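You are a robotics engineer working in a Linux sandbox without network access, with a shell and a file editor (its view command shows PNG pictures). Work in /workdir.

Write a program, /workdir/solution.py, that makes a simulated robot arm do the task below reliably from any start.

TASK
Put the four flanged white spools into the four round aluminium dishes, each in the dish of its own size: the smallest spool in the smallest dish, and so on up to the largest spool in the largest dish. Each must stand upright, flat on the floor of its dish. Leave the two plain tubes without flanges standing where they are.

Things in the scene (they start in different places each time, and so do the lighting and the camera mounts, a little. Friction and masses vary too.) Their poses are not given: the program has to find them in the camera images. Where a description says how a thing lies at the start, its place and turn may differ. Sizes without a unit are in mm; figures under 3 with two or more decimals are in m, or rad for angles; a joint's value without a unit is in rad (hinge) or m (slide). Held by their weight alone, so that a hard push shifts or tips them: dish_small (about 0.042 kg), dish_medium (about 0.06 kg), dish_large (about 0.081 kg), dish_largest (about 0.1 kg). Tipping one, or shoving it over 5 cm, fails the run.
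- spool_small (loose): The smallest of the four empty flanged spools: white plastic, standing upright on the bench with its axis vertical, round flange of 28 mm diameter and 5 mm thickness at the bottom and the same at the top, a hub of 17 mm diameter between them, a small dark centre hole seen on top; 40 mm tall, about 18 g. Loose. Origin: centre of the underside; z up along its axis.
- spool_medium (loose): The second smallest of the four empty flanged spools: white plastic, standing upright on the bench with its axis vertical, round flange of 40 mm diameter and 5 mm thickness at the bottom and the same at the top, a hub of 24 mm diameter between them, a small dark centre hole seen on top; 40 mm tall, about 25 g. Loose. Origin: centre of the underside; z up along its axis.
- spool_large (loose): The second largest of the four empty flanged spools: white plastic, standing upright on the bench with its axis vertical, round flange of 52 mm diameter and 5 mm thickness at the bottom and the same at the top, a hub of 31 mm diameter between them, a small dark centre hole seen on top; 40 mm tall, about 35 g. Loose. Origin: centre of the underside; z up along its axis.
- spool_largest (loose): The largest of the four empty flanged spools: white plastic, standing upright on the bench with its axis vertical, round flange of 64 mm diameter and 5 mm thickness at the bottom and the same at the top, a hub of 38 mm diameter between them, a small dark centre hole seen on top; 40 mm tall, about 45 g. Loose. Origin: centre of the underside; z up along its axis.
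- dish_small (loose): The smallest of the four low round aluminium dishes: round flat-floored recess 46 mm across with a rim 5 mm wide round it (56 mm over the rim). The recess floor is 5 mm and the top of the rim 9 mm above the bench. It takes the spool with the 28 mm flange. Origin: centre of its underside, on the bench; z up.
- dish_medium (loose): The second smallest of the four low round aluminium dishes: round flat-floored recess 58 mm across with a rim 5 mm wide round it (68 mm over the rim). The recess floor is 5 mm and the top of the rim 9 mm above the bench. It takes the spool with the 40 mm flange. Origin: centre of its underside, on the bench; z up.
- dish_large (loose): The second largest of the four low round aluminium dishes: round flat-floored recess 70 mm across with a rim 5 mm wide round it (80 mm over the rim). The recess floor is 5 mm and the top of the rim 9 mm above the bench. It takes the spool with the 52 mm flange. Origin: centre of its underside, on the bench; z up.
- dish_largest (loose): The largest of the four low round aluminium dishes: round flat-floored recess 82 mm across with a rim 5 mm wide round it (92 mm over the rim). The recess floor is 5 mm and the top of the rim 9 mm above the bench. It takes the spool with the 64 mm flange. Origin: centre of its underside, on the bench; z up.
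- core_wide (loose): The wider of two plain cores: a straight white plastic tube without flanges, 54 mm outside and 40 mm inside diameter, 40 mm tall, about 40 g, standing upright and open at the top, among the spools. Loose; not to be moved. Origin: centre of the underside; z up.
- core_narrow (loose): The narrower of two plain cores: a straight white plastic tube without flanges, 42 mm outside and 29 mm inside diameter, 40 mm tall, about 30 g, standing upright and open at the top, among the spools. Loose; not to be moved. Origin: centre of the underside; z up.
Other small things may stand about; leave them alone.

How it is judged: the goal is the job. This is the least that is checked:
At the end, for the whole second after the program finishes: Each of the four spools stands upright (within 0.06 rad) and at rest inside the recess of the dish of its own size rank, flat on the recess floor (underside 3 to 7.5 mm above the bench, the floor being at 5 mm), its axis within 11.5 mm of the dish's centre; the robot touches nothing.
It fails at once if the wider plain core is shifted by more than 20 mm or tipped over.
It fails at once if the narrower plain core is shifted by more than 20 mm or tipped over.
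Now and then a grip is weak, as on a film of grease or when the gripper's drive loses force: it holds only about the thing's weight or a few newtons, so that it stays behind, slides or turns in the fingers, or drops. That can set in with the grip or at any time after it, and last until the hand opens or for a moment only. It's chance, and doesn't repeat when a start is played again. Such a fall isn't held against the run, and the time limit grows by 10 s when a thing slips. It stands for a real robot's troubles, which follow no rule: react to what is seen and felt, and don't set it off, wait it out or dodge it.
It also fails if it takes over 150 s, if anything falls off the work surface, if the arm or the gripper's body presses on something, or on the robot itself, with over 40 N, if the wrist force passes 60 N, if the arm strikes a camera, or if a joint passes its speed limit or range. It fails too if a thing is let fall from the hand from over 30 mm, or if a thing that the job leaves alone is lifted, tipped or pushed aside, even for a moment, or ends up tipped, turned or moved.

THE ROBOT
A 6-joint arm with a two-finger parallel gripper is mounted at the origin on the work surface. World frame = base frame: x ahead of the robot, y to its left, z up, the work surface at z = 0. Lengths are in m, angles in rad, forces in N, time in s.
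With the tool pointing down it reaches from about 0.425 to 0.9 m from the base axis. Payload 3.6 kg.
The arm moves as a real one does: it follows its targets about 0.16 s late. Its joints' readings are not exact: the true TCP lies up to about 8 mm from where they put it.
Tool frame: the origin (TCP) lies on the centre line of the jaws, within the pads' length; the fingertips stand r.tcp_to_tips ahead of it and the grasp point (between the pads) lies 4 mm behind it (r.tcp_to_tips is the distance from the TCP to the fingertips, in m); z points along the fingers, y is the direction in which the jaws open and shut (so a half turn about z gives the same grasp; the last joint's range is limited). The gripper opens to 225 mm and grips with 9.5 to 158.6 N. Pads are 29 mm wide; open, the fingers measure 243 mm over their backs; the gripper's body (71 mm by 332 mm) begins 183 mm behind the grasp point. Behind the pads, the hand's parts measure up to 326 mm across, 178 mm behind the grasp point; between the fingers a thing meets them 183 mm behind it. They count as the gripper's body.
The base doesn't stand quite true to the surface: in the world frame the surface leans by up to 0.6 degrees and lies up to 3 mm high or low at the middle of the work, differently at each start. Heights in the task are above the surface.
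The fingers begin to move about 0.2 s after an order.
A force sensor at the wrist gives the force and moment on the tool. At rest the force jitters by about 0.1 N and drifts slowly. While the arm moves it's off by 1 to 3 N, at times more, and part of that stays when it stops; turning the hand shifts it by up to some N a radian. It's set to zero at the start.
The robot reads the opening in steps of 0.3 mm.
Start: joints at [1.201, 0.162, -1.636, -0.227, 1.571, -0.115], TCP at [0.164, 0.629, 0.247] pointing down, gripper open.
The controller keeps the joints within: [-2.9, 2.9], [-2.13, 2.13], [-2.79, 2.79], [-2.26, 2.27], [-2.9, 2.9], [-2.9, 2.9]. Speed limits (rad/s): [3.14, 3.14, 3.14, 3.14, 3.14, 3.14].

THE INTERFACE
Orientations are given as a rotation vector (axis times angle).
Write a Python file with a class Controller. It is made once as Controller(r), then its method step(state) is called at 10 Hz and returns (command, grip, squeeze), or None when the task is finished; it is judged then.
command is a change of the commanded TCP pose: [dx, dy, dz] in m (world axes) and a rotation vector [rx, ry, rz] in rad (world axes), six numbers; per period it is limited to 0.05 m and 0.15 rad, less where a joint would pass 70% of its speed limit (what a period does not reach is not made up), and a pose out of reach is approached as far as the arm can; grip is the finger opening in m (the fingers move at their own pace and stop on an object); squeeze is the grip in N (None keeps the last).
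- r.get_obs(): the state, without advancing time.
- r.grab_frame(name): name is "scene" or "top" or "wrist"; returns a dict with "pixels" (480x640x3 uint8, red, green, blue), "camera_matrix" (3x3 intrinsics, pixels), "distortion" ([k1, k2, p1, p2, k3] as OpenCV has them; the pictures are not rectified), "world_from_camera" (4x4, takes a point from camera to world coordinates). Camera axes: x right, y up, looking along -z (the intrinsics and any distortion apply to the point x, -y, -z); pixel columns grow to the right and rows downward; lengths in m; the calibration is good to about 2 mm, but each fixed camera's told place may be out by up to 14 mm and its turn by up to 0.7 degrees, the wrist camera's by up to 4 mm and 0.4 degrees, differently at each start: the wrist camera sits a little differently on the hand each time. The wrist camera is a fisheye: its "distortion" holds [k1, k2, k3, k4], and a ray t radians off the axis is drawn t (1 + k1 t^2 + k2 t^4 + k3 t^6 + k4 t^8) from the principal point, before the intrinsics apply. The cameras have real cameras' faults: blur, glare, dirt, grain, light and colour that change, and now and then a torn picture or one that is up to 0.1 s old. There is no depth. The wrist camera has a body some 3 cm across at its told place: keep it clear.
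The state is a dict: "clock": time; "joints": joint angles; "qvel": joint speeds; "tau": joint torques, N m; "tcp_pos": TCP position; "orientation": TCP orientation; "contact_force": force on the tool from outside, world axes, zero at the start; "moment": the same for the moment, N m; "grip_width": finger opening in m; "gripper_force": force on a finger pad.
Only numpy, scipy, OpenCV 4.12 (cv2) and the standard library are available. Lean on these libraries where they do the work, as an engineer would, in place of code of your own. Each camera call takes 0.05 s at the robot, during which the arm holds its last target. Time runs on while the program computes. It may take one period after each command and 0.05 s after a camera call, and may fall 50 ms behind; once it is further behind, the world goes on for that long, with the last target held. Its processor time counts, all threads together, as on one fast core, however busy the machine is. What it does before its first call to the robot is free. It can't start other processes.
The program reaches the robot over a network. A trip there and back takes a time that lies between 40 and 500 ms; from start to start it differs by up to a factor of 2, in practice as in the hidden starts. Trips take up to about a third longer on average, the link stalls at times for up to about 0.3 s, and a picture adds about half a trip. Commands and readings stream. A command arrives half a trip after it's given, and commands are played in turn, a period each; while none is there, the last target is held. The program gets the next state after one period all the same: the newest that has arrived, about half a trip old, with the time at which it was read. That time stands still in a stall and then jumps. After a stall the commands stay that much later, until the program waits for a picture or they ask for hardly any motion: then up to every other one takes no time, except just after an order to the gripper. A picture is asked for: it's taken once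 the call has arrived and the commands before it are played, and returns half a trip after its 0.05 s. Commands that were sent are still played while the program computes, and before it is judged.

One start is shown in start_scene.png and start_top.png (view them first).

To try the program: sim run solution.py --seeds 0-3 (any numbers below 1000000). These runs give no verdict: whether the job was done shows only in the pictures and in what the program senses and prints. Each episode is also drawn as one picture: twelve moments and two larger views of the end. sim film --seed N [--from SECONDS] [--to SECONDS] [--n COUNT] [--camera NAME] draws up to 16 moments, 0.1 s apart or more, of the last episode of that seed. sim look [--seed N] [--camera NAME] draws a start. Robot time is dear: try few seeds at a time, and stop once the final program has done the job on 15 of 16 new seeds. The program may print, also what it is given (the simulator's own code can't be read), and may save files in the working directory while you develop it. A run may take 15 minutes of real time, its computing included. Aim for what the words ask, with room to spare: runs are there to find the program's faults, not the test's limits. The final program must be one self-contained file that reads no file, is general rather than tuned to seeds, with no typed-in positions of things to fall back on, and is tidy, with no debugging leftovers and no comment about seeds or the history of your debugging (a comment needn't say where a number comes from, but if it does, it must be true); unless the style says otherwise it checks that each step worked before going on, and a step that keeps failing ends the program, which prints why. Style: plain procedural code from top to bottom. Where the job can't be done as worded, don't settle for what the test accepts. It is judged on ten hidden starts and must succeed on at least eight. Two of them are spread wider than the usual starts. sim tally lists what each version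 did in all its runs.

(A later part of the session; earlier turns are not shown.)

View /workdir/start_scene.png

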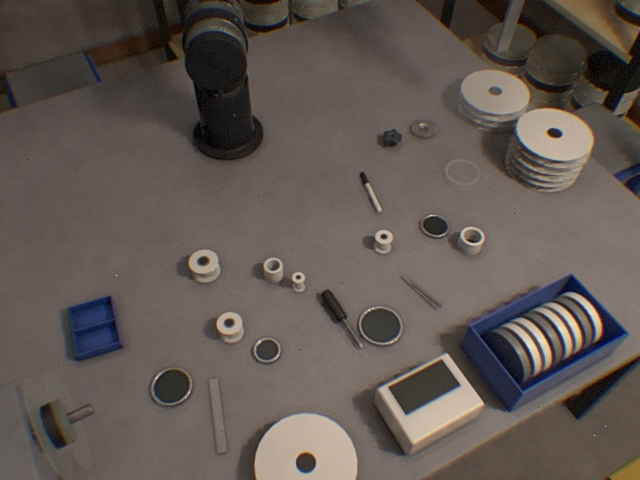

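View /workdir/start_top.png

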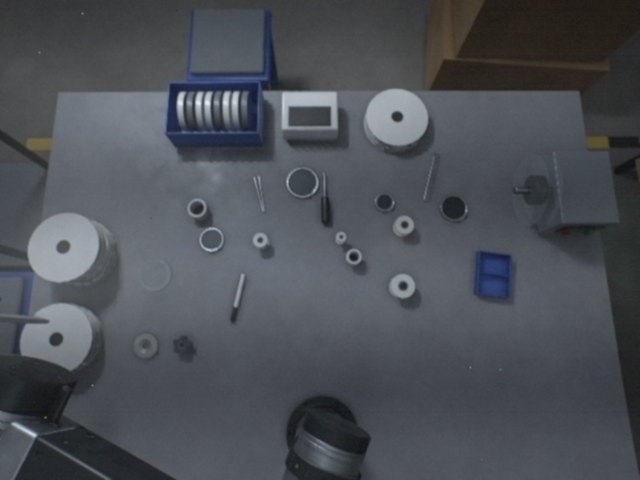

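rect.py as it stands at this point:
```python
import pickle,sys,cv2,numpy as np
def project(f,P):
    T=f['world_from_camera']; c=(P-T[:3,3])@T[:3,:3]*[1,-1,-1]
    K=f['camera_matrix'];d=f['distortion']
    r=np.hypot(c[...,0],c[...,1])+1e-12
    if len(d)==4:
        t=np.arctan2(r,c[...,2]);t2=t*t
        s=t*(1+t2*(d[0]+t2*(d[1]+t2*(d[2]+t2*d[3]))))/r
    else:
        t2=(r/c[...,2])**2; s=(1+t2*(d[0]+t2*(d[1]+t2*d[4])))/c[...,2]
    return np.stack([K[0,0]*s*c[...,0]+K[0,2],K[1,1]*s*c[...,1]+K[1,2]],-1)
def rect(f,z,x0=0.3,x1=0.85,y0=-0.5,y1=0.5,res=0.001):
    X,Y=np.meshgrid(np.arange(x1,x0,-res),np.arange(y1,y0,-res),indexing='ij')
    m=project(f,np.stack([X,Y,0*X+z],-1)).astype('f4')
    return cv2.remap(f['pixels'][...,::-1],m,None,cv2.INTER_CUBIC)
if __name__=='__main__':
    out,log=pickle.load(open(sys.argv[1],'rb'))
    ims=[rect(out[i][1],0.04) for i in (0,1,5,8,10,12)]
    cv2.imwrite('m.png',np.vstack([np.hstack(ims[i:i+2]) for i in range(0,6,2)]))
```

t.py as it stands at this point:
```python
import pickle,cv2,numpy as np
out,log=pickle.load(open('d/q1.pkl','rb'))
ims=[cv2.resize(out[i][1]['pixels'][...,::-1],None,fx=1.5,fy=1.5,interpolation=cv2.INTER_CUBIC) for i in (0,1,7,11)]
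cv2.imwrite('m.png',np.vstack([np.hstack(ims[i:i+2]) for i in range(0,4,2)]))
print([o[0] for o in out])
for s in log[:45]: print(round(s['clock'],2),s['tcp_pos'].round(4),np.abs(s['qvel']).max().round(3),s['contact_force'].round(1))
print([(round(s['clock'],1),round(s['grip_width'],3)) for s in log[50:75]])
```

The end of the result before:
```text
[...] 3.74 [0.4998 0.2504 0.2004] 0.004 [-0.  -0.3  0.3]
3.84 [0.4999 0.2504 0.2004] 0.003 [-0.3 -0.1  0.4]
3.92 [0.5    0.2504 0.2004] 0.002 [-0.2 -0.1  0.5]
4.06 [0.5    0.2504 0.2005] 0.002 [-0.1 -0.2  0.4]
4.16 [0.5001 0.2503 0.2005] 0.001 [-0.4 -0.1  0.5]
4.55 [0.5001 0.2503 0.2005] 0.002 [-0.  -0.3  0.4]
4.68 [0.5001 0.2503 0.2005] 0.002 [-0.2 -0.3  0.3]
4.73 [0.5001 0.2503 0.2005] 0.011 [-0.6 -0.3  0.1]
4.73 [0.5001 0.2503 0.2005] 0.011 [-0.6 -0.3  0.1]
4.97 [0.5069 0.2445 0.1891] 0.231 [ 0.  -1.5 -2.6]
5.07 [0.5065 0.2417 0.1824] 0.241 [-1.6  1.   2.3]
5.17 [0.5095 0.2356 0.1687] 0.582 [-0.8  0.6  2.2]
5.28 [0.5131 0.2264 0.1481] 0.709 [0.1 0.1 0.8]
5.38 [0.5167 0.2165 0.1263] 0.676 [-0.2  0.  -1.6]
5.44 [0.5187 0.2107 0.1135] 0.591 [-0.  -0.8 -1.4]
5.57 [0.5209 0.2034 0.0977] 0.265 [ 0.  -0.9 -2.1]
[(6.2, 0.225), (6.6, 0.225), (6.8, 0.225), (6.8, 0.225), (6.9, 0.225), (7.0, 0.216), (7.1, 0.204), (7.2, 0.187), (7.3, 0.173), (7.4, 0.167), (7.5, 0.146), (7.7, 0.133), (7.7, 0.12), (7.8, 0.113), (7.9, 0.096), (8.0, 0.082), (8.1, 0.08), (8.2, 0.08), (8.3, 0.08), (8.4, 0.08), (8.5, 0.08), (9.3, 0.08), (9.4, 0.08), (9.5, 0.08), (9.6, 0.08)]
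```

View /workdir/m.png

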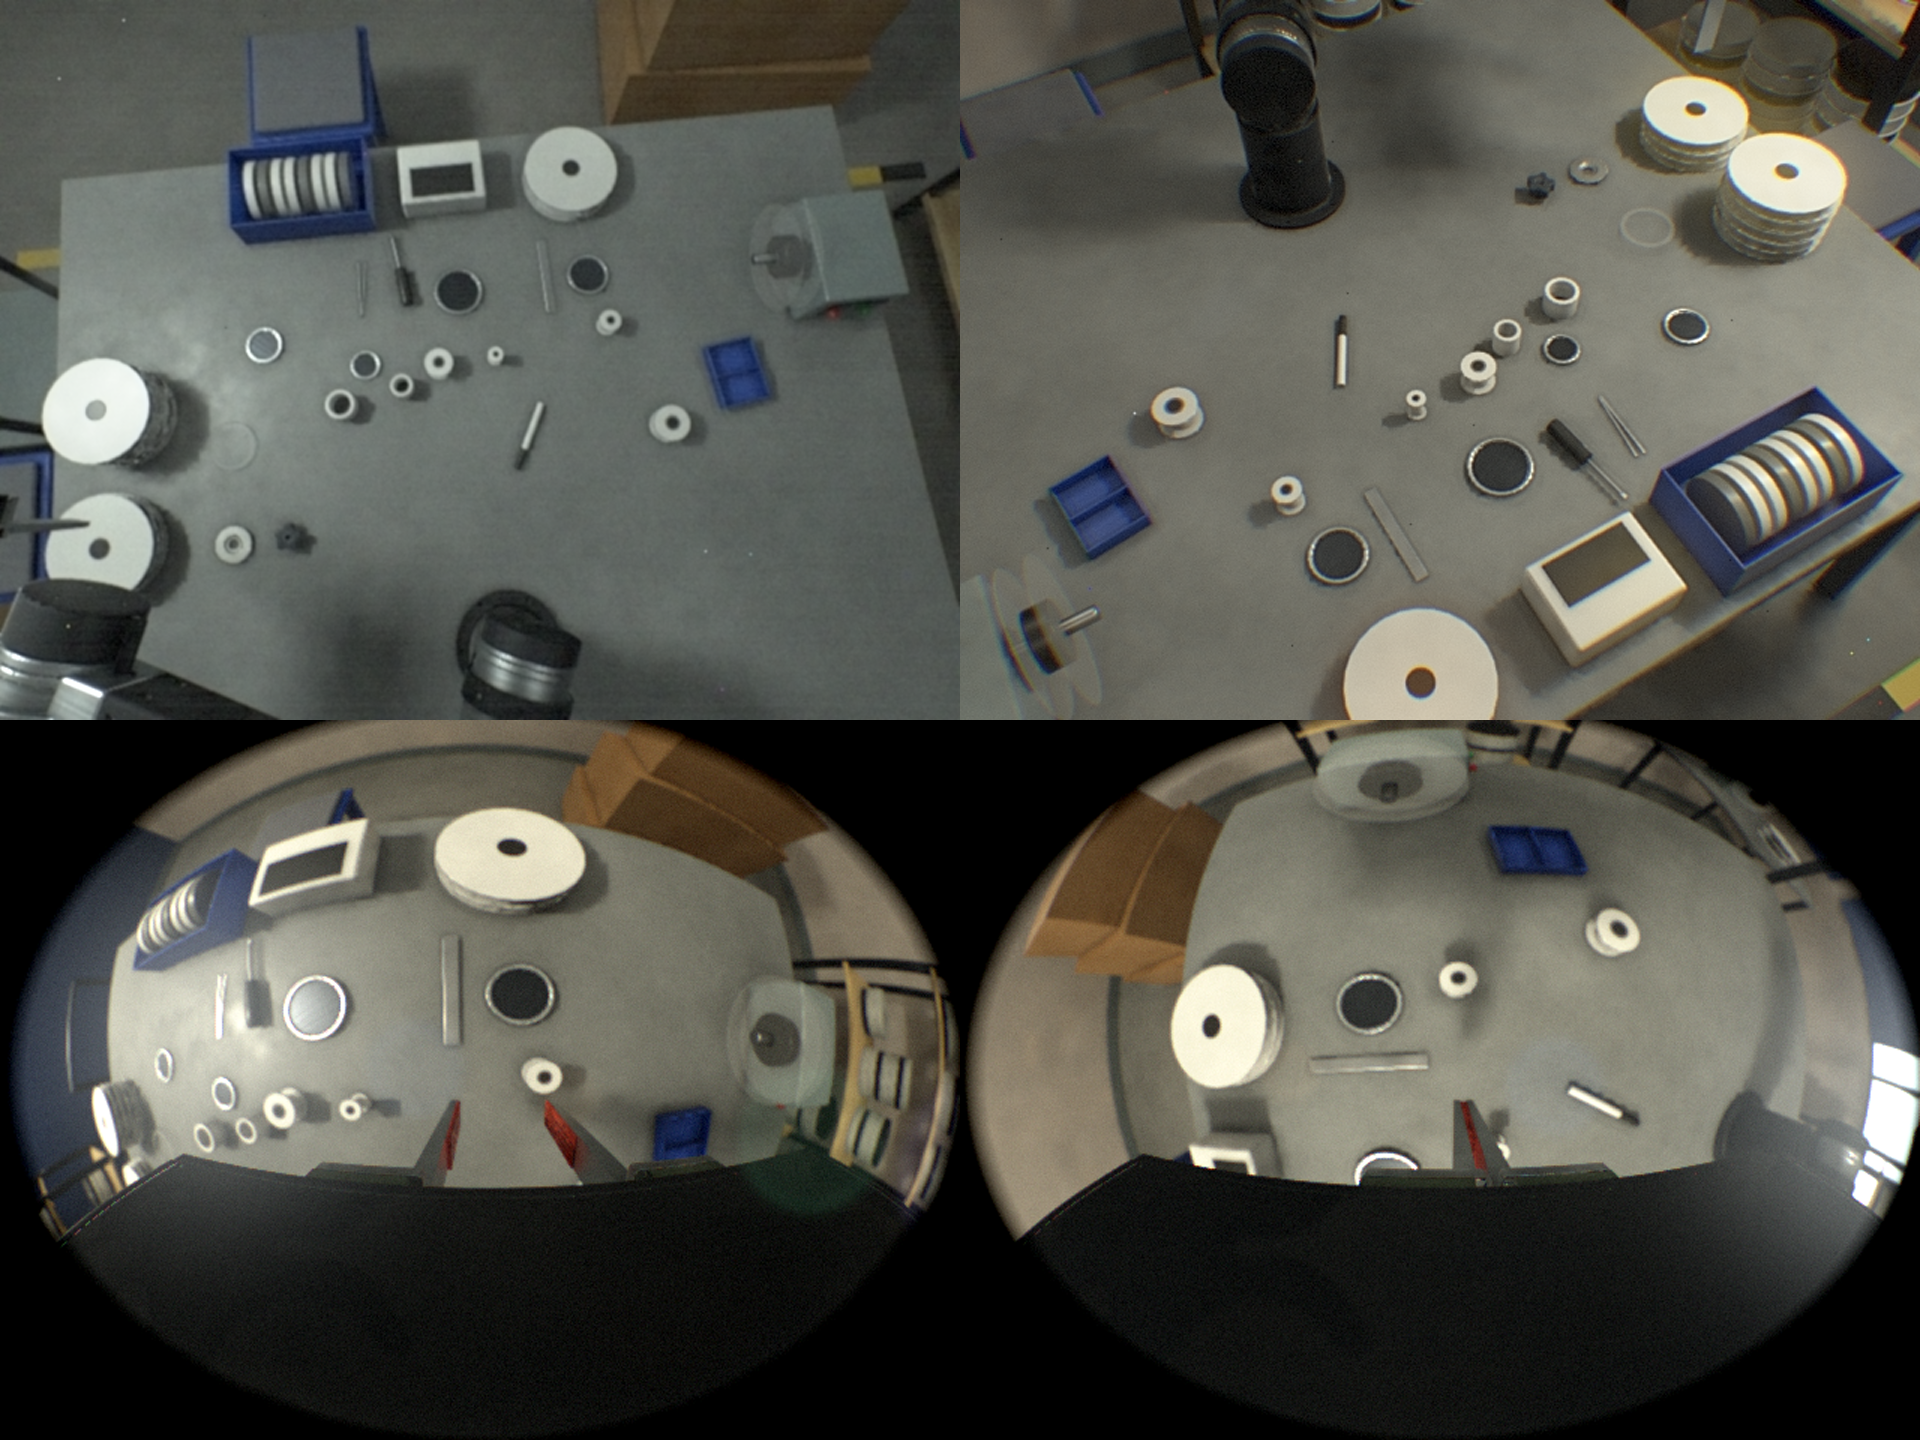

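```bash
cd /workdir; cat > t.py <<'E'
import pickle,cv2,numpy as np
from rect import *
from scipy.optimize import least_squares
out,log=pickle.load(open('d/q1.pkl','rb'))
def tri(*obs):
    r=least_squares(lambda p:np.concatenate([project(out[i][1],p)-np.array(uv)/1.5 for i,uv in obs]),[.5,0,.05]);print(r.x.round(3),r.fun.round(1))
tri((0,(753,260)),(1,(135,611)))
tri((0,(96,410)),(1,(827,171)))
tri((0,(571,168)),(1,(460,682)))
tri((0,(231,149)),(1,(939,472)))
tri((0,(398,147)),(1,(727,590)))
tri((0,(703,346)),(1,(190,520)))
tri((0,(233,545)),(1,(628,171)))
tri((0,(672,423)),(1,(215,405)))
tri((0,(809,197)),(7,(822,1000-720)))
for a,b in zip(log[34:60],log[35:61]):print(round(a['clock'],2),(a['tcp_pos']*1e3).round(1),a['qvel'].round(2))
E
python3 t.py
cat > grab.py <<'E'
import numpy as np, pickle, os
class Controller:
    def __init__(s,r): s.r=r
    def step(s,st):
        out=[(n,s.r.grab_frame(n),st) for n in ('top','scene','top','scene')]
        k=0
        while True:
            try: f=open(f'd/g{k}.pkl','xb');break
            except FileExistsError:k+=1
        pickle.dump((out,[]),f);f.close();print(k)
E
sim run grab.py --seeds 10-21 | grep -v -e peaks -e drawn -e printed | paste - -
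```

```text
[ 0.625 -0.503  0.116] [-3.2 -0.6 -2.1 -0.1]
[0.479 0.649 0.14 ] [ 0.1  0.1  0.1 -0. ]
[ 0.864 -0.216  0.071] [-2.1 -0.6 -1.3  0.1]
[0.945 0.412 0.128] [-0.1 -0.  -0.   0. ]
[0.931 0.105 0.095] [-0.3 -0.1 -0.2  0.1]
[ 0.495 -0.417  0.03 ] [-2.8 -0.5 -2.  -0.1]
[0.23  0.47  0.026] [-0.2 -0.1 -0.2  0. ]
[ 0.357 -0.327  0.053] [-2.9 -0.6 -2.2 -0.1]
[ 0.694 -0.605  0.17 ] [ 0.5  4.8  2.4 -4. ]
4.55 [500.1 250.3 200.5] [ 0. -0.  0. -0. -0. -0.]
4.68 [500.1 250.3 200.5] [-0. -0.  0.  0.  0.  0.]
4.73 [500.1 250.3 200.5] [-0.    0.   -0.   -0.01  0.    0.  ]
4.73 [500.1 250.3 200.5] [-0.    0.   -0.   -0.01  0.    0.  ]
4.97 [506.9 244.5 189.1] [-0.07  0.08 -0.2  -0.23 -0.    0.14]
5.07 [506.5 241.7 182.4] [-0.06  0.07 -0.16 -0.24  0.    0.12]
5.17 [509.5 235.6 168.7] [-0.16  0.22 -0.37 -0.58  0.    0.33]
5.28 [513.1 226.4 148.1] [-0.19  0.31 -0.42 -0.71 -0.    0.39]
5.38 [516.7 216.5 126.3] [-0.18  0.32 -0.37 -0.68  0.    0.37]
5.44 [518.7 210.7 113.5] [-0.15  0.3  -0.3  -0.59 -0.    0.32]
5.57 [520.9 203.4  97.7] [-0.07  0.14 -0.13 -0.27  0.    0.14]
5.66 [521.3 201.4  93.3] [-0.02  0.04 -0.05 -0.09 -0.    0.05]
5.78 [521.1 200.8  91.7] [-0.    0.01 -0.01 -0.02  0.    0.01]
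5.88 [520.9 200.7  91.4] [-0.    0.   -0.01 -0.   -0.    0.  ]
5.98 [520.6 200.6  91.1] [-0.  0. -0. -0.  0.  0.]
6.08 [520.4 200.5  90.9] [-0.  0. -0. -0. -0.  0.]
6.18 [520.3 200.5  90.7] [-0.  0. -0.  0. -0. -0.]
6.64 [520.1 200.4  90.5] [-0.  0.  0. -0.  0.  0.]
6.75 [520.1 200.4  90.5] [-0. -0.  0.  0.  0.  0.]
6.84 [520.  199.6  90.2] [-0.04  0.   -0.02 -0.   -0.    0.  ]
6.91 [519.6 197.   89.1] [-0.11 -0.   -0.05 -0.02 -0.   -0.  ]
7.03 [518.9 182.9  87. ] [-0.29 -0.11 -0.13 -0.02 -0.01 -0.31]
7.12 [519.3 165.4  87.6] [-0.4  -0.14 -0.16 -0.03 -0.   -0.4 ]
7.25 [519.7 134.2  87.8] [-0.51 -0.15 -0.17 -0.02 -0.01 -0.51]
7.35 [519.8 105.8  87.9] [-0.55 -0.12 -0.14 -0.02 -0.   -0.55]
7.4 [519.8  91.4  87.8] [-0.53 -0.11 -0.12 -0.02 -0.02 -0.52]
seed 10: ran (2.28 s)	    2
seed 11: ran (2.47 s)	    1
seed 12: ran (2.24 s)	    3
seed 13: ran (2.21 s)	    0
seed 14: ran (2.63 s)	    5
seed 15: ran (2.27 s)	    4
seed 16: ran (2.61 s)	    6
seed 17: ran (2.66 s)	    7
seed 18: ran (2.5 s)	    10
seed 19: ran (2.28 s)	    8
seed 20: ran (2.49 s)	    11
seed 21: ran (2.31 s)	    9
12 run
```

```bash
cd /workdir; cat > vis.py <<'E'
import numpy as np, cv2
from rect import project
from scipy.ndimage import map_coordinates
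from scipy.optimize import linear_sum_assignment, least_squares
RINGS = {
 "spool_small": (0.005, 0.014, 0.040),"spool_medium": (0.007, 0.020, 0.040),"spool_large": (0.009, 0.026, 0.040),"spool_largest": (0.011, 0.032, 0.040),
 "dish_small": (0.022, 0.029, 0.009),"dish_medium": (0.028, 0.035, 0.009),"dish_large": (0.034, 0.041, 0.009),"dish_largest": (0.040, 0.047, 0.009),
 "core_wide": (0.020, 0.027, 0.040),"core_narrow": (0.0145, 0.021, 0.040)}
CELL=0.002
XS=np.arange(0.15,0.9,CELL); YS=np.arange(-0.6,0.6,CELL)
GRID=np.stack(np.meshgrid(XS,YS,indexing='ij'),-1)
def plan_view(f,xy,z):
    P=np.concatenate([xy,np.broadcast_to(z,xy.shape[:-1])[...,None]],-1)
    return cv2.remap(f['pixels'],project(f,P).astype('f4'),None,cv2.INTER_CUBIC,borderMode=cv2.BORDER_REPLICATE)
def edges(view):
    g=np.log(cv2.cvtColor(view,cv2.COLOR_RGB2GRAY).astype('f4')+30)
    g=cv2.GaussianBlur(g,(0,0),0.6)
    gx,gy=cv2.Sobel(g,-1,0,1)/8,cv2.Sobel(g,-1,1,0)/8
    m=cv2.dilate(cv2.magnitude(gx,gy),np.ones((5,5)))+0.02
    return gx/m,gy/m
def ring(e,r):
    n=int(r/CELL)+2
    u,v=np.mgrid[-n:n+1,-n:n+1]*CELL; d=np.hypot(u,v)+1e-9
    w=np.maximum(0,1-abs(d-r)/CELL); w/=w.sum()
    return cv2.filter2D(e[0],-1,w*u/d)+cv2.filter2D(e[1],-1,w*v/d)
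def scores(f):
    E={z:edges(plan_view(f,GRID,z)) for z in (0.04,0.009)}
    return np.array([np.sqrt(np.maximum(ring(E[z],a),0)*np.maximum(-ring(E[z],b),0)) for a,b,z in RINGS.values()])
E
cat > t.py <<'E'
import pickle,glob,time
from vis import *
ims=[]
for fn in sorted(glob.glob('d/g*.pkl'))+['d/q0.pkl','d/q1.pkl']:
    out,_=pickle.load(open(fn,'rb'))
    for n,f,st in out[:2]:
        t=time.time();S=scores(f);t=time.time()-t
        im=plan_view(f,GRID,0.025)[...,::-1].copy()
        s=''
        for k,(nm,m) in enumerate(zip(RINGS,S)):
            m=m.copy();i=np.unravel_index(m.argmax(),m.shape);a=m.max()
            cv2.circle(m,(int(i[1]),int(i[0])),12,0,-1);s+=' %.2f/%.2f'%(a,m.max())
            cv2.putText(im,nm[0]+str(k%4),(int(i[1])+8,int(i[0])-8),0,.5,(0,255,255),1)
        print(fn,n[:3],s,round(t,2));ims.append(im[20:320,40:560])
cv2.imwrite('m.png',np.vstack([np.hstack(ims[i:i+4]) for i in range(0,28,4)]))
E
python3 t.py
```

View /workdir/m.png

```text
d/g0.pkl top  0.74/0.29 0.75/0.46 0.78/0.41 0.78/0.48 0.64/0.55 0.54/0.22 0.55/0.14 0.51/0.18 0.71/0.60 0.62/0.33 0.43
d/g0.pkl sce  0.76/0.33 0.80/0.38 0.81/0.42 0.80/0.33 0.74/0.52 0.70/0.22 0.63/0.21 0.62/0.17 0.74/0.73 0.75/0.32 0.41
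d/g1.pkl top  0.67/0.30 0.62/0.44 0.76/0.46 0.75/0.47 0.43/0.38 0.34/0.16 0.31/0.18 0.43/0.28 0.55/0.42 0.42/0.32 0.4
d/g1.pkl sce  0.75/0.39 0.68/0.38 0.81/0.43 0.75/0.34 0.50/0.45 0.61/0.22 0.57/0.18 0.49/0.27 0.72/0.50 0.73/0.31 0.39
d/g10.pkl top  0.53/0.42 0.50/0.48 0.78/0.54 0.57/0.52 0.58/0.42 0.56/0.17 0.60/0.20 0.62/0.26 0.61/0.56 0.39/0.29 0.4
d/g10.pkl sce  0.78/0.40 0.71/0.36 0.77/0.42 0.75/0.48 0.60/0.54 0.67/0.23 0.62/0.19 0.61/0.26 0.70/0.61 0.69/0.32 0.38
d/g11.pkl top  0.71/0.41 0.75/0.54 0.78/0.45 0.78/0.48 0.60/0.49 0.55/0.14 0.56/0.17 0.60/0.22 0.64/0.55 0.60/0.30 0.41
d/g11.pkl sce  0.80/0.42 0.76/0.37 0.79/0.36 0.76/0.36 0.60/0.52 0.70/0.23 0.57/0.22 0.59/0.18 0.71/0.58 0.72/0.32 0.44
d/g2.pkl top  0.66/0.40 0.75/0.55 0.76/0.48 0.81/0.53 0.52/0.50 0.56/0.19 0.54/0.17 0.48/0.27 0.64/0.53 0.55/0.30 0.39
d/g2.pkl sce  0.75/0.40 0.77/0.38 0.72/0.38 0.79/0.47 0.67/0.57 0.71/0.25 0.76/0.19 0.66/0.32 0.73/0.62 0.72/0.43 0.38
d/g3.pkl top  0.72/0.37 0.76/0.53 0.75/0.51 0.77/0.47 0.63/0.50 0.55/0.18 0.61/0.21 0.69/0.20 0.66/0.59 0.60/0.31 0.37
d/g3.pkl sce  0.75/0.36 0.76/0.35 0.77/0.40 0.79/0.41 0.52/0.47 0.53/0.17 0.56/0.25 0.53/0.17 0.69/0.58 0.64/0.32 0.39
d/g4.pkl top  0.79/0.41 0.82/0.51 0.82/0.48 0.81/0.44 0.69/0.55 0.75/0.19 0.69/0.17 0.66/0.25 0.70/0.70 0.64/0.32 0.41
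d/g4.pkl sce  0.78/0.34 0.81/0.37 0.82/0.37 0.78/0.30 0.52/0.44 0.45/0.21 0.44/0.20 0.44/0.25 0.67/0.50 0.66/0.32 0.43
d/g5.pkl top  0.74/0.41 0.76/0.52 0.78/0.49 0.80/0.49 0.55/0.51 0.71/0.19 0.73/0.19 0.56/0.16 0.64/0.54 0.66/0.31 0.41
d/g5.pkl sce  0.71/0.33 0.78/0.36 0.79/0.40 0.79/0.28 0.53/0.23 0.28/0.23 0.21/0.20 0.20/0.17 0.65/0.28 0.62/0.33 0.38
d/g6.pkl top  0.73/0.28 0.73/0.45 0.79/0.52 0.78/0.40 0.55/0.52 0.43/0.17 0.54/0.18 0.37/0.18 0.67/0.47 0.64/0.31 0.35
d/g6.pkl sce  0.76/0.35 0.78/0.36 0.80/0.38 0.76/0.38 0.52/0.46 0.47/0.18 0.49/0.18 0.45/0.18 0.73/0.52 0.70/0.32 0.34
d/g7.pkl top  0.72/0.31 0.72/0.55 0.78/0.44 0.76/0.49 0.54/0.47 0.51/0.16 0.37/0.25 0.38/0.25 0.69/0.45 0.56/0.31 0.32
d/g7.pkl sce  0.79/0.37 0.77/0.36 0.71/0.40 0.76/0.47 0.66/0.58 0.69/0.24 0.73/0.19 0.64/0.28 0.72/0.55 0.71/0.31 0.32
d/g8.pkl top  0.74/0.45 0.74/0.55 0.81/0.43 0.80/0.49 0.71/0.49 0.66/0.18 0.64/0.19 0.68/0.25 0.73/0.64 0.62/0.31 0.34
d/g8.pkl sce  0.76/0.37 0.78/0.37 0.80/0.41 0.80/0.48 0.68/0.55 0.63/0.21 0.67/0.20 0.68/0.31 0.73/0.65 0.73/0.31 0.34
d/g9.pkl top  0.75/0.40 0.78/0.45 0.76/0.41 0.80/0.47 0.56/0.55 0.23/0.22 0.76/0.20 0.70/0.22 0.67/0.54 0.61/0.30 0.33
d/g9.pkl sce  0.73/0.30 0.73/0.34 0.73/0.35 0.76/0.30 0.59/0.50 0.42/0.21 0.44/0.19 0.53/0.23 0.72/0.44 0.66/0.32 0.33
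d/q0.pkl top  0.69/0.37 0.74/0.53 0.74/0.54 0.77/0.53 0.63/0.49 0.60/0.18 0.58/0.19 0.63/0.24 0.66/0.61 0.57/0.30 0.34
d/q0.pkl sce  0.78/0.34 0.65/0.36 0.69/0.40 0.73/0.45 0.63/0.56 0.65/0.22 0.64/0.21 0.68/0.26 0.75/0.61 0.67/0.32 0.33
d/q1.pkl top  0.71/0.36 0.74/0.56 0.79/0.49 0.77/0.53 0.66/0.57 0.76/0.23 0.56/0.24 0.51/0.20 0.71/0.61 0.63/0.30 0.36
d/q1.pkl sce  0.78/0.40 0.82/0.39 0.81/0.38 0.82/0.42 0.61/0.58 0.69/0.22 0.55/0.20 0.58/0.31 0.76/0.57 0.75/0.31 0.32
```

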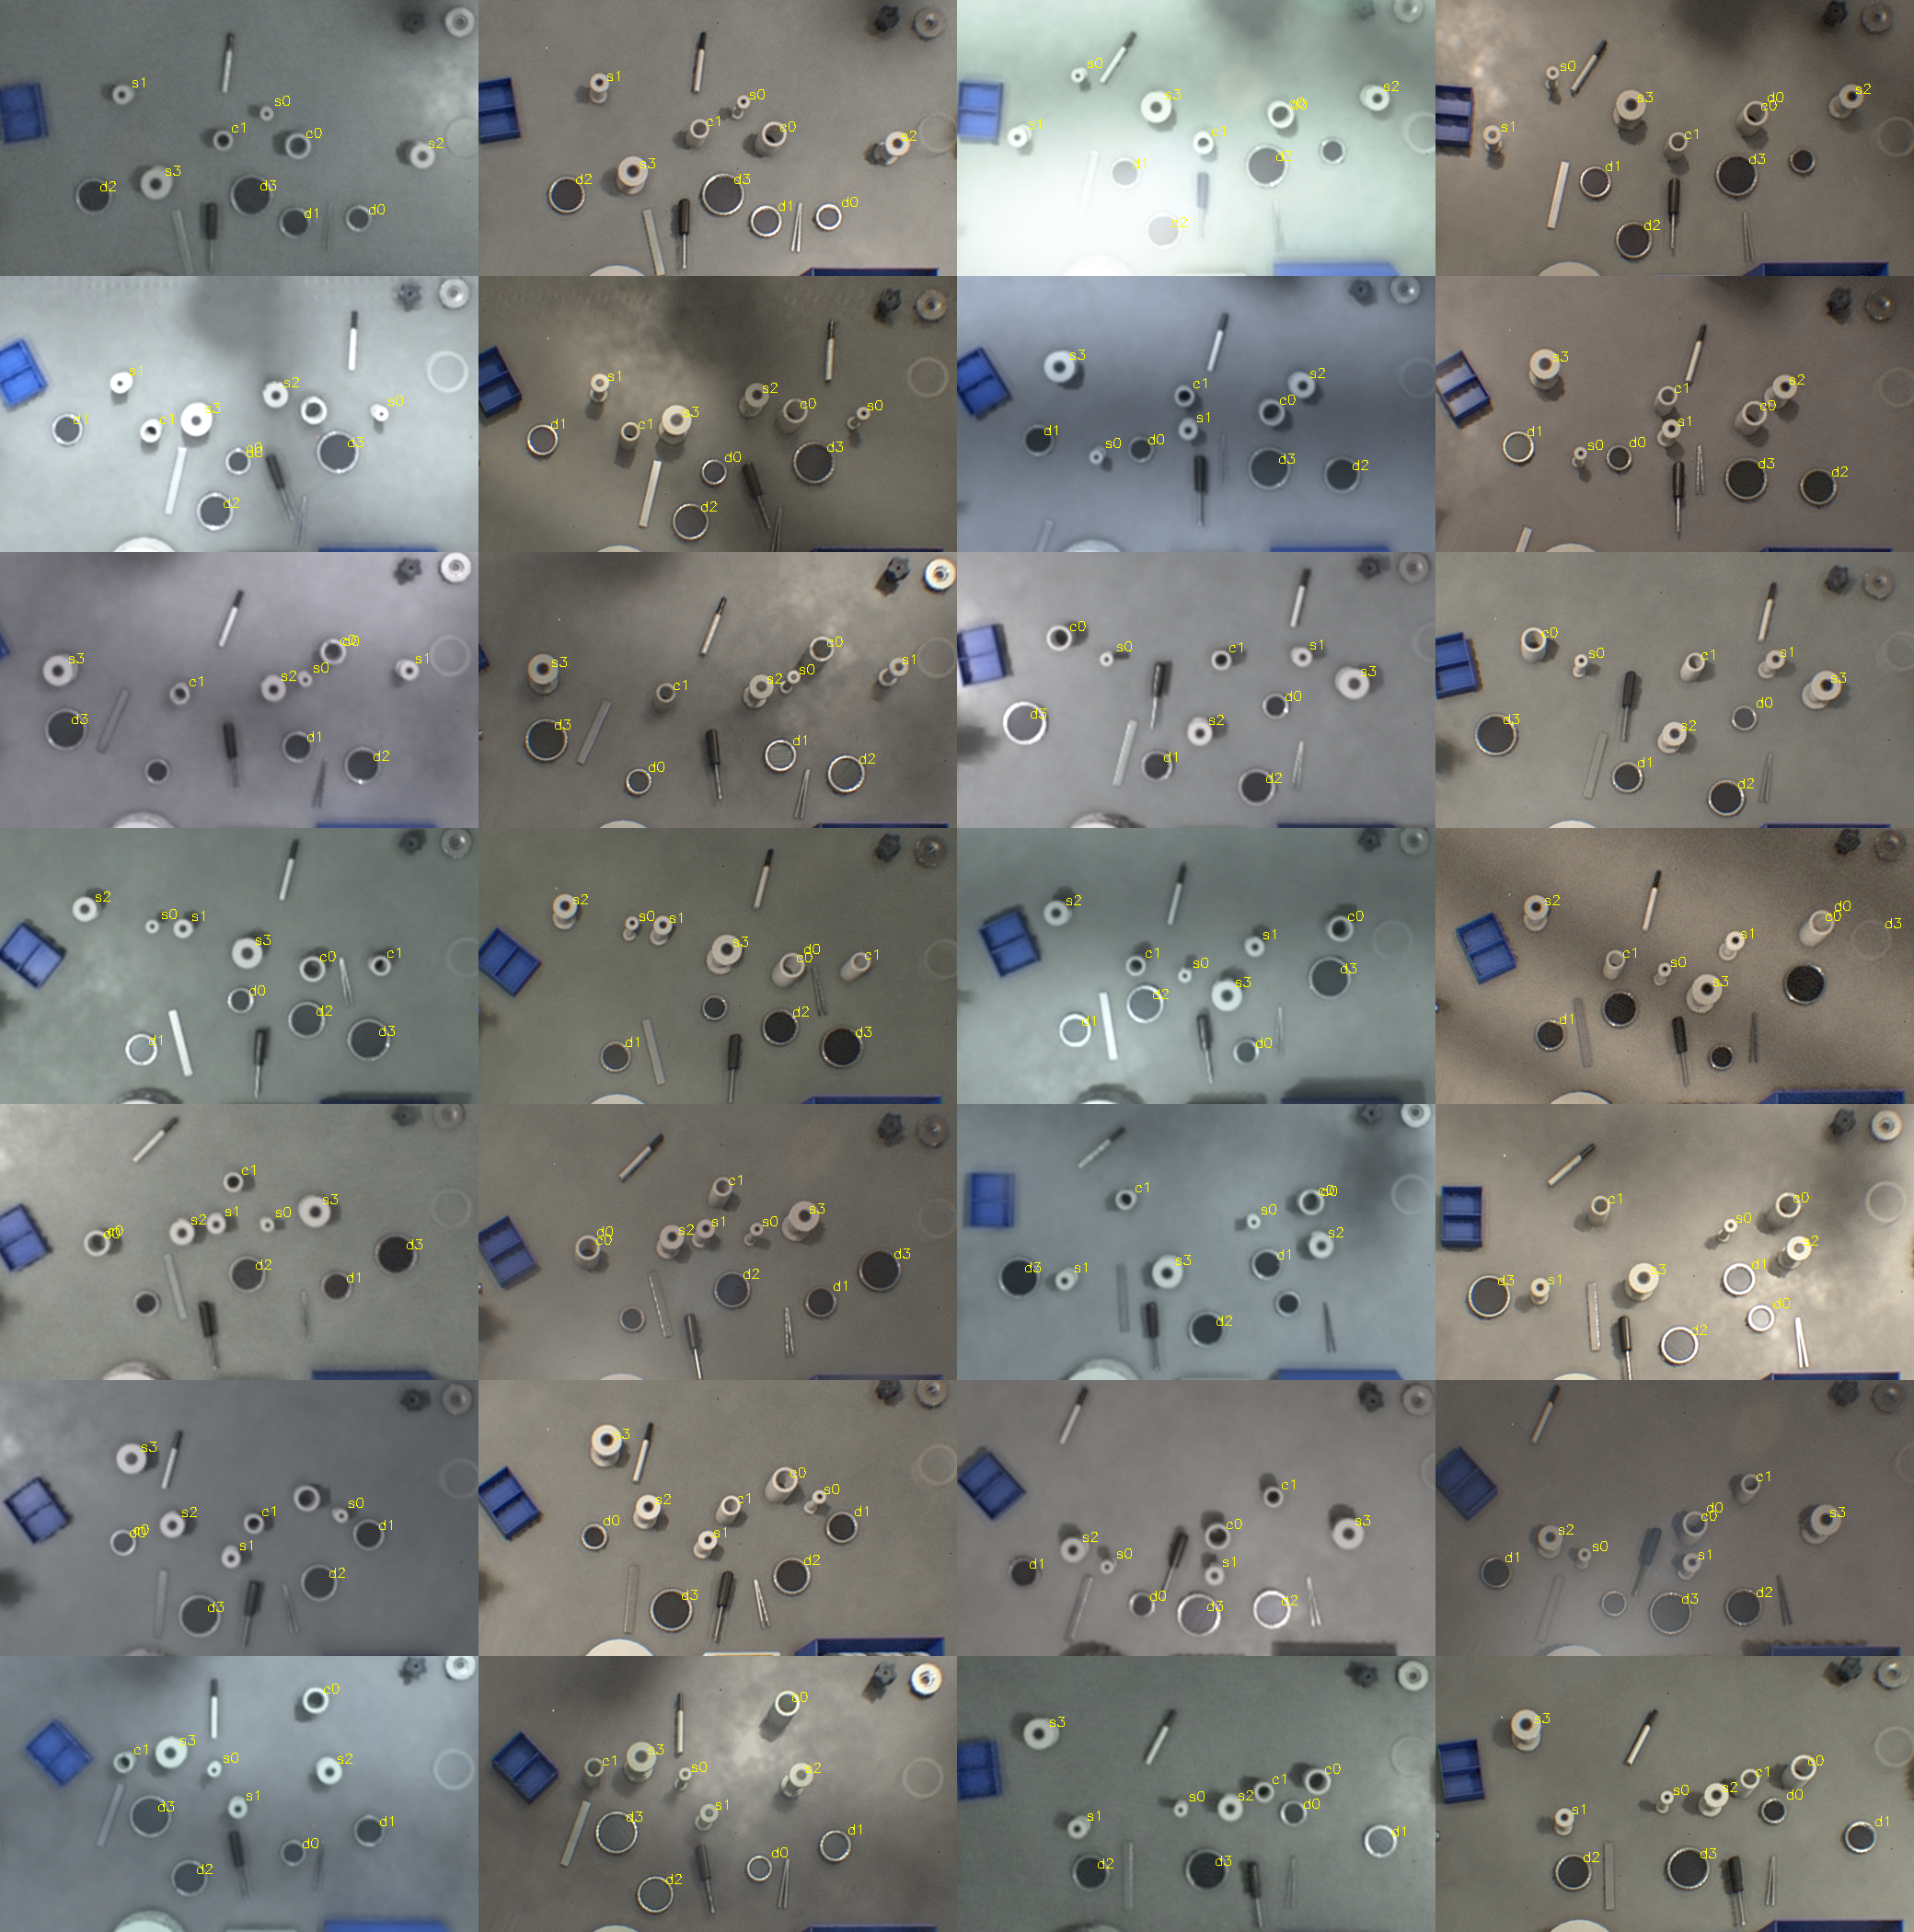

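```bash
cd /workdir; cat > vis.py <<'E'
import numpy as np, cv2
from rect import project
from scipy.optimize import least_squares
from scipy.spatial.transform import Rotation
RINGS = {
 "spool_small": (0.005, 0.014, 0.040),"spool_medium": (0.007, 0.020, 0.040),"spool_large": (0.009, 0.026, 0.040),"spool_largest": (0.011, 0.032, 0.040),
 "dish_small": (0.023, 0.028, 0.009),"dish_medium": (0.029, 0.034, 0.009),"dish_large": (0.035, 0.040, 0.009),"dish_largest": (0.041, 0.046, 0.009),
 "core_wide": (0.020, 0.027, 0.040),"core_narrow": (0.0145, 0.021, 0.040)}
SPOOLS=[n for n in RINGS if n.startswith('spool')]
def grid(lo,hi,cell):
    return np.stack(np.meshgrid(np.arange(lo[0],hi[0],cell),np.arange(lo[1],hi[1],cell),indexing='ij'),-1)
CELL=0.0025
GRID=grid((0.1,-0.6),(0.9,0.6),CELL)
def plan_view(f,xy,z):
    P=np.concatenate([xy,np.broadcast_to(z,xy.shape[:-1])[...,None]],-1)
    return cv2.remap(f['pixels'],project(f,P).astype('f4'),None,cv2.INTER_CUBIC,borderMode=cv2.BORDER_REPLICATE)
def edges(view,cell):
    g=np.log(cv2.cvtColor(view,cv2.COLOR_RGB2GRAY).astype('f4')+30)
    g=cv2.GaussianBlur(g,(0,0),0.001/cell)
    gx,gy=cv2.Sobel(g,-1,0,1)/(8e3*cell),cv2.Sobel(g,-1,1,0)/(8e3*cell)
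    k=2*int(0.0045/cell)+1
    m=cv2.dilate(cv2.magnitude(gx,gy),np.ones((k,k)))+0.01
    return gx/m,gy/m
def ring(e,r,cell):
    n=int(r/cell)+2
    u,v=np.mgrid[-n:n+1,-n:n+1]*cell; d=np.hypot(u,v)+1e-9
    w=np.maximum(0,1-abs(d-r)/cell); w/=w.sum()
    return cv2.filter2D(e[0],-1,w*u/d)+cv2.filter2D(e[1],-1,w*v/d)
def score(e,name,cell):
    a,b,_=RINGS[name]
    if name.startswith('dish'):
        return 0.7*ring(e,a-0.0005,cell)-0.3*ring(e,b+0.001,cell)
    return np.sqrt(np.maximum(ring(e,a,cell),0)*np.maximum(-ring(e,b,cell),0))
def scores(f):
    E={z:edges(plan_view(f,GRID,z),CELL) for z in (0.04,0.009)}
    return {n:score(E[RINGS[n][2]],n,CELL) for n in RINGS}
def peak(m): return np.array(np.unravel_index(m.argmax(),m.shape))
def coarse(fs):
    A,B=map(scores,fs)
    sh=np.median([peak(A[n])-peak(B[n]) for n in SPOOLS],0).round().astype(int)
    k=np.ones((5,5))
    F={n:cv2.GaussianBlur(cv2.dilate(A[n],k)+cv2.dilate(np.roll(B[n],sh,(0,1)),k),(0,0),1)/2 for n in RINGS}
    out={}
    while F:
        n=max(F,key=lambda n:F[n].max()); m=F.pop(n); i=peak(m); p=GRID[tuple(i)]
        d=np.linalg.norm(GRID-p,axis=-1)
        out[n]=(p-sh*CELL/2,m.max(),m[d>0.03].max())
        for o in F: F[o][d<RINGS[n][1]+RINGS[o][1]-0.005]=0
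    return {n:out[n] for n in RINGS},sh*CELL
def locate(f,name,xy,z,reach):
    cell=0.001;h=reach+RINGS[name][1]+0.006
    G=grid(xy-h,xy+h,cell)
    s=score(edges(plan_view(f,G,z),cell),name,cell)
    i,j=peak(np.where(np.linalg.norm(G-xy,axis=-1)<reach,s,-1))
    w=np.maximum(s[i-2:i+3,j-2:j+3]-0.8*s[i,j],1e-9)
    return np.tensordot(w,G[i-2:i+3,j-2:j+3],2)/w.sum(),s[i,j]
E
cat > t.py <<'E'
import pickle,glob,time
from vis import *
np.set_printoptions(precision=1,suppress=True,linewidth=170)
for fn in sorted(glob.glob('d/g*.pkl'))+['d/q0.pkl','d/q1.pkl']:
    out,_=pickle.load(open(fn,'rb'))
    t=time.time();c,sh=coarse([o[1] for o in out[:2]]);t=time.time()-t
    print(fn,sh*1e3,' '.join('%.2f/%.2f'%v[1:] for v in c.values()),round(t,2))
    if 'q' not in fn: continue
    obs=[];names=list(RINGS)
    W=[o for o in out if o[0]=='wrist'][1:]
    for k,(n,f,st) in enumerate(W):
        s=''
        for i,nm in enumerate(RINGS):
            P=np.r_[c[nm][0],RINGS[nm][2]];uv=project(f,P)
            if uv[1]>285 or np.linalg.norm(uv-[320,245])>170: s+='  -  ';continue
            p,sc=locate(f,nm,P[:2],P[2],0.035);s+=' %.2f'%sc
            if sc>0.5:obs.append((k,i,f['world_from_camera'],np.r_[p,P[2]]))
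        print(s)
    K=np.array([o[0] for o in obs]);I=np.array([o[1] for o in obs]);T=np.array([o[2] for o in obs]);P=np.array([o[3] for o in obs])
    ray=np.einsum('nji,nj->ni',T[:,:3,:3],P-T[:,:3,3])
    def res(x):
        o=T[:,:3,3]+T[:,:3,:3]@x[:3]; d=np.einsum('nij,nj->ni',T[:,:3,:3],Rotation.from_rotvec(x[3:6]).apply(ray))
        xy=x[9:].reshape(-1,2)[I]; z=P[:,2]+x[6]+(xy-[.55,0])@x[7:9]
        e=o[:,:2]+d[:,:2]*((z-o[:,2])/d[:,2])[:,None]-xy
        return np.r_[e.ravel()/0.001,x[:9]/([.003]*3+[.005]*3+[.006,.01,.01])]
    r=least_squares(res,np.r_[np.zeros(9),np.ravel([c[n][0] for n in names])],loss='soft_l1',x_scale=0.003)
    print(r.x[:9]*1e3,'sd',np.sqrt(np.diag(np.linalg.inv(r.jac.T@r.jac)))[:9]*1e3);e=r.fun[:-9].reshape(-1,2)
    for k in range(len(W)):print(k,e[K==k].ravel())
    print((r.x[9:]-np.ravel([c[n][0] for n in names]))*1e3)
E
python3 t.py
```

```text
d/g0.pkl [15.   7.5] 0.75/0.26 0.77/0.38 0.78/0.36 0.79/0.36 0.67/0.24 0.64/0.25 0.63/0.24 0.63/0.24 0.73/0.40 0.69/0.18 0.7
d/g1.pkl [-5.  12.5] 0.74/0.29 0.66/0.34 0.76/0.36 0.74/0.35 0.54/0.21 0.54/0.27 0.47/0.35 0.54/0.22 0.64/0.24 0.58/0.19 0.78
d/g10.pkl [-10.   0.] 0.63/0.30 0.59/0.34 0.77/0.39 0.64/0.29 0.64/0.25 0.59/0.23 0.62/0.32 0.61/0.28 0.65/0.36 0.56/0.20 0.75
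d/g11.pkl [-5. -5.] 0.76/0.27 0.76/0.39 0.75/0.38 0.74/0.37 0.63/0.22 0.66/0.24 0.57/0.33 0.65/0.24 0.67/0.33 0.64/0.18 0.75
d/g2.pkl [ -5. -15.] 0.73/0.40 0.75/0.39 0.74/0.37 0.79/0.31 0.59/0.29 0.64/0.27 0.65/0.25 0.58/0.22 0.72/0.33 0.61/0.18 0.65
d/g3.pkl [-15.  15.] 0.74/0.29 0.75/0.48 0.75/0.43 0.78/0.44 0.59/0.27 0.59/0.24 0.60/0.31 0.59/0.30 0.71/0.35 0.64/0.20 0.69
d/g4.pkl [-5.   2.5] 0.77/0.32 0.78/0.36 0.79/0.40 0.78/0.33 0.59/0.25 0.60/0.25 0.62/0.24 0.64/0.26 0.71/0.38 0.67/0.17 0.72
d/g5.pkl [2.5 0. ] 0.76/0.26 0.75/0.35 0.78/0.36 0.79/0.36 0.56/0.26 0.59/0.26 0.57/0.24 0.57/0.25 0.67/0.30 0.69/0.18 0.69
d/g6.pkl [-20.  -17.5] 0.74/0.26 0.74/0.40 0.76/0.46 0.78/0.39 0.57/0.23 0.56/0.24 0.56/0.29 0.58/0.31 0.69/0.31 0.67/0.15 0.76
d/g7.pkl [-20.  10.] 0.73/0.32 0.75/0.39 0.74/0.36 0.78/0.36 0.62/0.28 0.61/0.22 0.63/0.30 0.55/0.22 0.71/0.30 0.65/0.19 0.76
d/g8.pkl [30. 10.] 0.75/0.38 0.76/0.44 0.81/0.42 0.78/0.40 0.66/0.22 0.66/0.25 0.68/0.25 0.67/0.25 0.68/0.38 0.67/0.19 0.8
d/g9.pkl [17.5  7.5] 0.72/0.28 0.74/0.37 0.75/0.38 0.75/0.36 0.59/0.23 0.53/0.26 0.66/0.28 0.65/0.30 0.72/0.31 0.70/0.16 0.77
d/q0.pkl [-20.  20.] 0.73/0.35 0.69/0.36 0.73/0.39 0.74/0.34 0.66/0.27 0.64/0.25 0.61/0.28 0.61/0.20 0.71/0.38 0.61/0.19 0.72
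  -   0.45 0.81  -   0.61 0.63 0.38 0.37  -    -  
 0.23 0.75  -    -   0.62 0.66  -    -    -    -  
  -   0.81  -    -   0.64 0.64 0.53 0.55  -    -  
  -   0.81 0.76  -   0.59  -   0.63 0.70  -    -  
 0.75 0.85 0.79  -   0.60 0.49 0.52  -    -    -  
  -   0.81  -    -   0.67 0.56 0.61 0.66  -    -  
 0.79  -    -   0.80  -    -   0.62 0.70  -   0.73
 0.78 0.82 0.81 0.79 0.56 0.54 0.51 0.51  -   0.67
Traceback (most recent call last):
  File "/workdir/t.py", line 27, in <module>
    print(r.x[:9]*1e3,'sd',np.sqrt(np.diag(np.linalg.inv(r.jac.T@r.jac)))[:9]*1e3);e=r.fun[:-9].reshape(-1,2)
                                           ~~~~~~~~~~~~~^^^^^^^^^^^^^^^
numpy.linalg.LinAlgError: Singular matrix
```

```bash
cd /workdir; sed -i "s/np.linalg.inv(r.jac/np.linalg.pinv(r.jac/; s/sorted(glob.glob('d\/g\*.pkl'))+//" t.py; python3 t.py
```

```text
d/q0.pkl [-20.  20.] 0.73/0.35 0.69/0.36 0.73/0.39 0.74/0.34 0.66/0.27 0.64/0.25 0.61/0.28 0.61/0.20 0.71/0.38 0.61/0.19 0.73
  -   0.45 0.81  -   0.61 0.63 0.38 0.37  -    -  
 0.23 0.75  -    -   0.62 0.66  -    -    -    -  
  -   0.81  -    -   0.64 0.64 0.53 0.55  -    -  
  -   0.81 0.76  -   0.59  -   0.63 0.70  -    -  
 0.75 0.85 0.79  -   0.60 0.49 0.52  -    -    -  
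  -   0.81  -    -   0.67 0.56 0.61 0.66  -    -  
 0.79  -    -   0.80  -    -   0.62 0.70  -   0.73
 0.78 0.82 0.81 0.79 0.56 0.54 0.51 0.51  -   0.67
[ 1.8  0.3  0.1  6.5 -5.1 -0.2 -0.4 -8.7 10.1] sd [1.  1.4 2.6 3.4 2.6 1.4 2.7 5.8 4. ]
0 [ 0.  -0.8 -0.6  0.1 -0.4  0.5]
1 [ 0.2 -0.5 -0.  -0.3  0.1 -0.3]
2 [ 0.  -0.2 -0.1 -0.5  0.4 -0.4 -0.2  0.  -0.1 -0.5]
3 [-0.   0.6  0.3  0.2  0.5  0.5  0.4  0.2  0.1  0.3]
4 [ 0.1 -0.6  0.3 -0.5 -0.2  0.3  0.6  0.3  0.3 -0.2]
5 [-0.  -0.1  0.2 -0.4  0.5 -0.2 -0.  -0.4  0.1 -0.2]
6 [-0.   0.1 -0.2 -0.1 -0.3 -0.3  0.  -0.1  0.1 -0.5]
7 [-0.1  0.4 -0.6  0.8 -0.1  0.1  0.2  0.1 -0.5  0.3 -0.8  0.4 -0.2  0.9 -0.1  0.5 -0.1  0.5]
[-0.  -1.   0.5  0.8 -1.4 -0.4  0.8 -0.3 -1.7  1.3 -2.6 -0.4  0.3  1.8  1.1 -0.8 31.7 11.7  1.  -1.4]
d/q1.pkl [ 15. -15.] 0.76/0.32 0.75/0.43 0.78/0.43 0.76/0.41 0.62/0.26 0.66/0.26 0.58/0.22 0.65/0.25 0.72/0.35 0.70/0.19 0.73
 0.26  -   0.69  -   0.60 0.67  -   0.49 0.70 0.58
 0.73  -   0.58  -   0.63 0.59  -   0.48  -   0.59
 0.67 0.77 0.66  -   0.67  -   0.46 0.65 0.75 0.75
 0.82 0.79 0.80  -    -    -   0.54 0.66  -   0.71
 0.78  -   0.83  -   0.61  -    -   0.65  -   0.73
 0.80 0.80 0.82  -   0.65  -   0.49 0.72  -    -  
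  -   0.82  -   0.81  -    -   0.50  -    -    -  
 0.79 0.76 0.83 0.77 0.57  -   0.46 0.57 0.77 0.77
[-1.4  2.1  0.6  3.4 -2.6  5.4 -1.   1.7 14.2] sd [0.9 1.5 2.7 3.3 2.4 1.4 2.8 7.  3.6]
0 [-0.3 -0.5 -1.  -0.3 -0.6  0.7 -0.2  0.2 -0.5 -0. ]
1 [ 0.2 -0.6 -0.  -0.3  0.2 -0.4  0.6 -0.7  0.8 -0. ]
2 [-0.3 -0.3 -0.1 -0.1  0.2  0.3  0.4 -0.4 -0.2 -0.3  0.5 -0.4  0.3 -0.6]
3 [ 0.   0.5  0.1 -0.3  0.   0.7  0.2 -0.   0.5  0.4  0.2  0.3]
4 [ 0.4 -0.2  0.3 -0.3  0.2  1.2  0.3 -0.1 -0.2  0.1]
5 [ 0.1 -0.1 -0.  -0.5  0.1 -0.2  0.6 -0.2  0.3 -0.3]
6 [ 0.5  0.1 -0.2 -0.6 -0.2  0. ]
7 [-0.5  1.  -0.4  1.1 -0.3  0.3  0.2  0.6 -0.7  0.6 -1.2  0.3 -0.3  0.2 -0.5  0.2]
[ -6.5  -1.2  -5.9   2.7  -6.3  -1.1  -6.6   0.3  -8.4  -5.1 -11.1  -7.3  -7.4   2.   -9.5   2.5  -7.5  -5.1  -6.4  -2.7]
```

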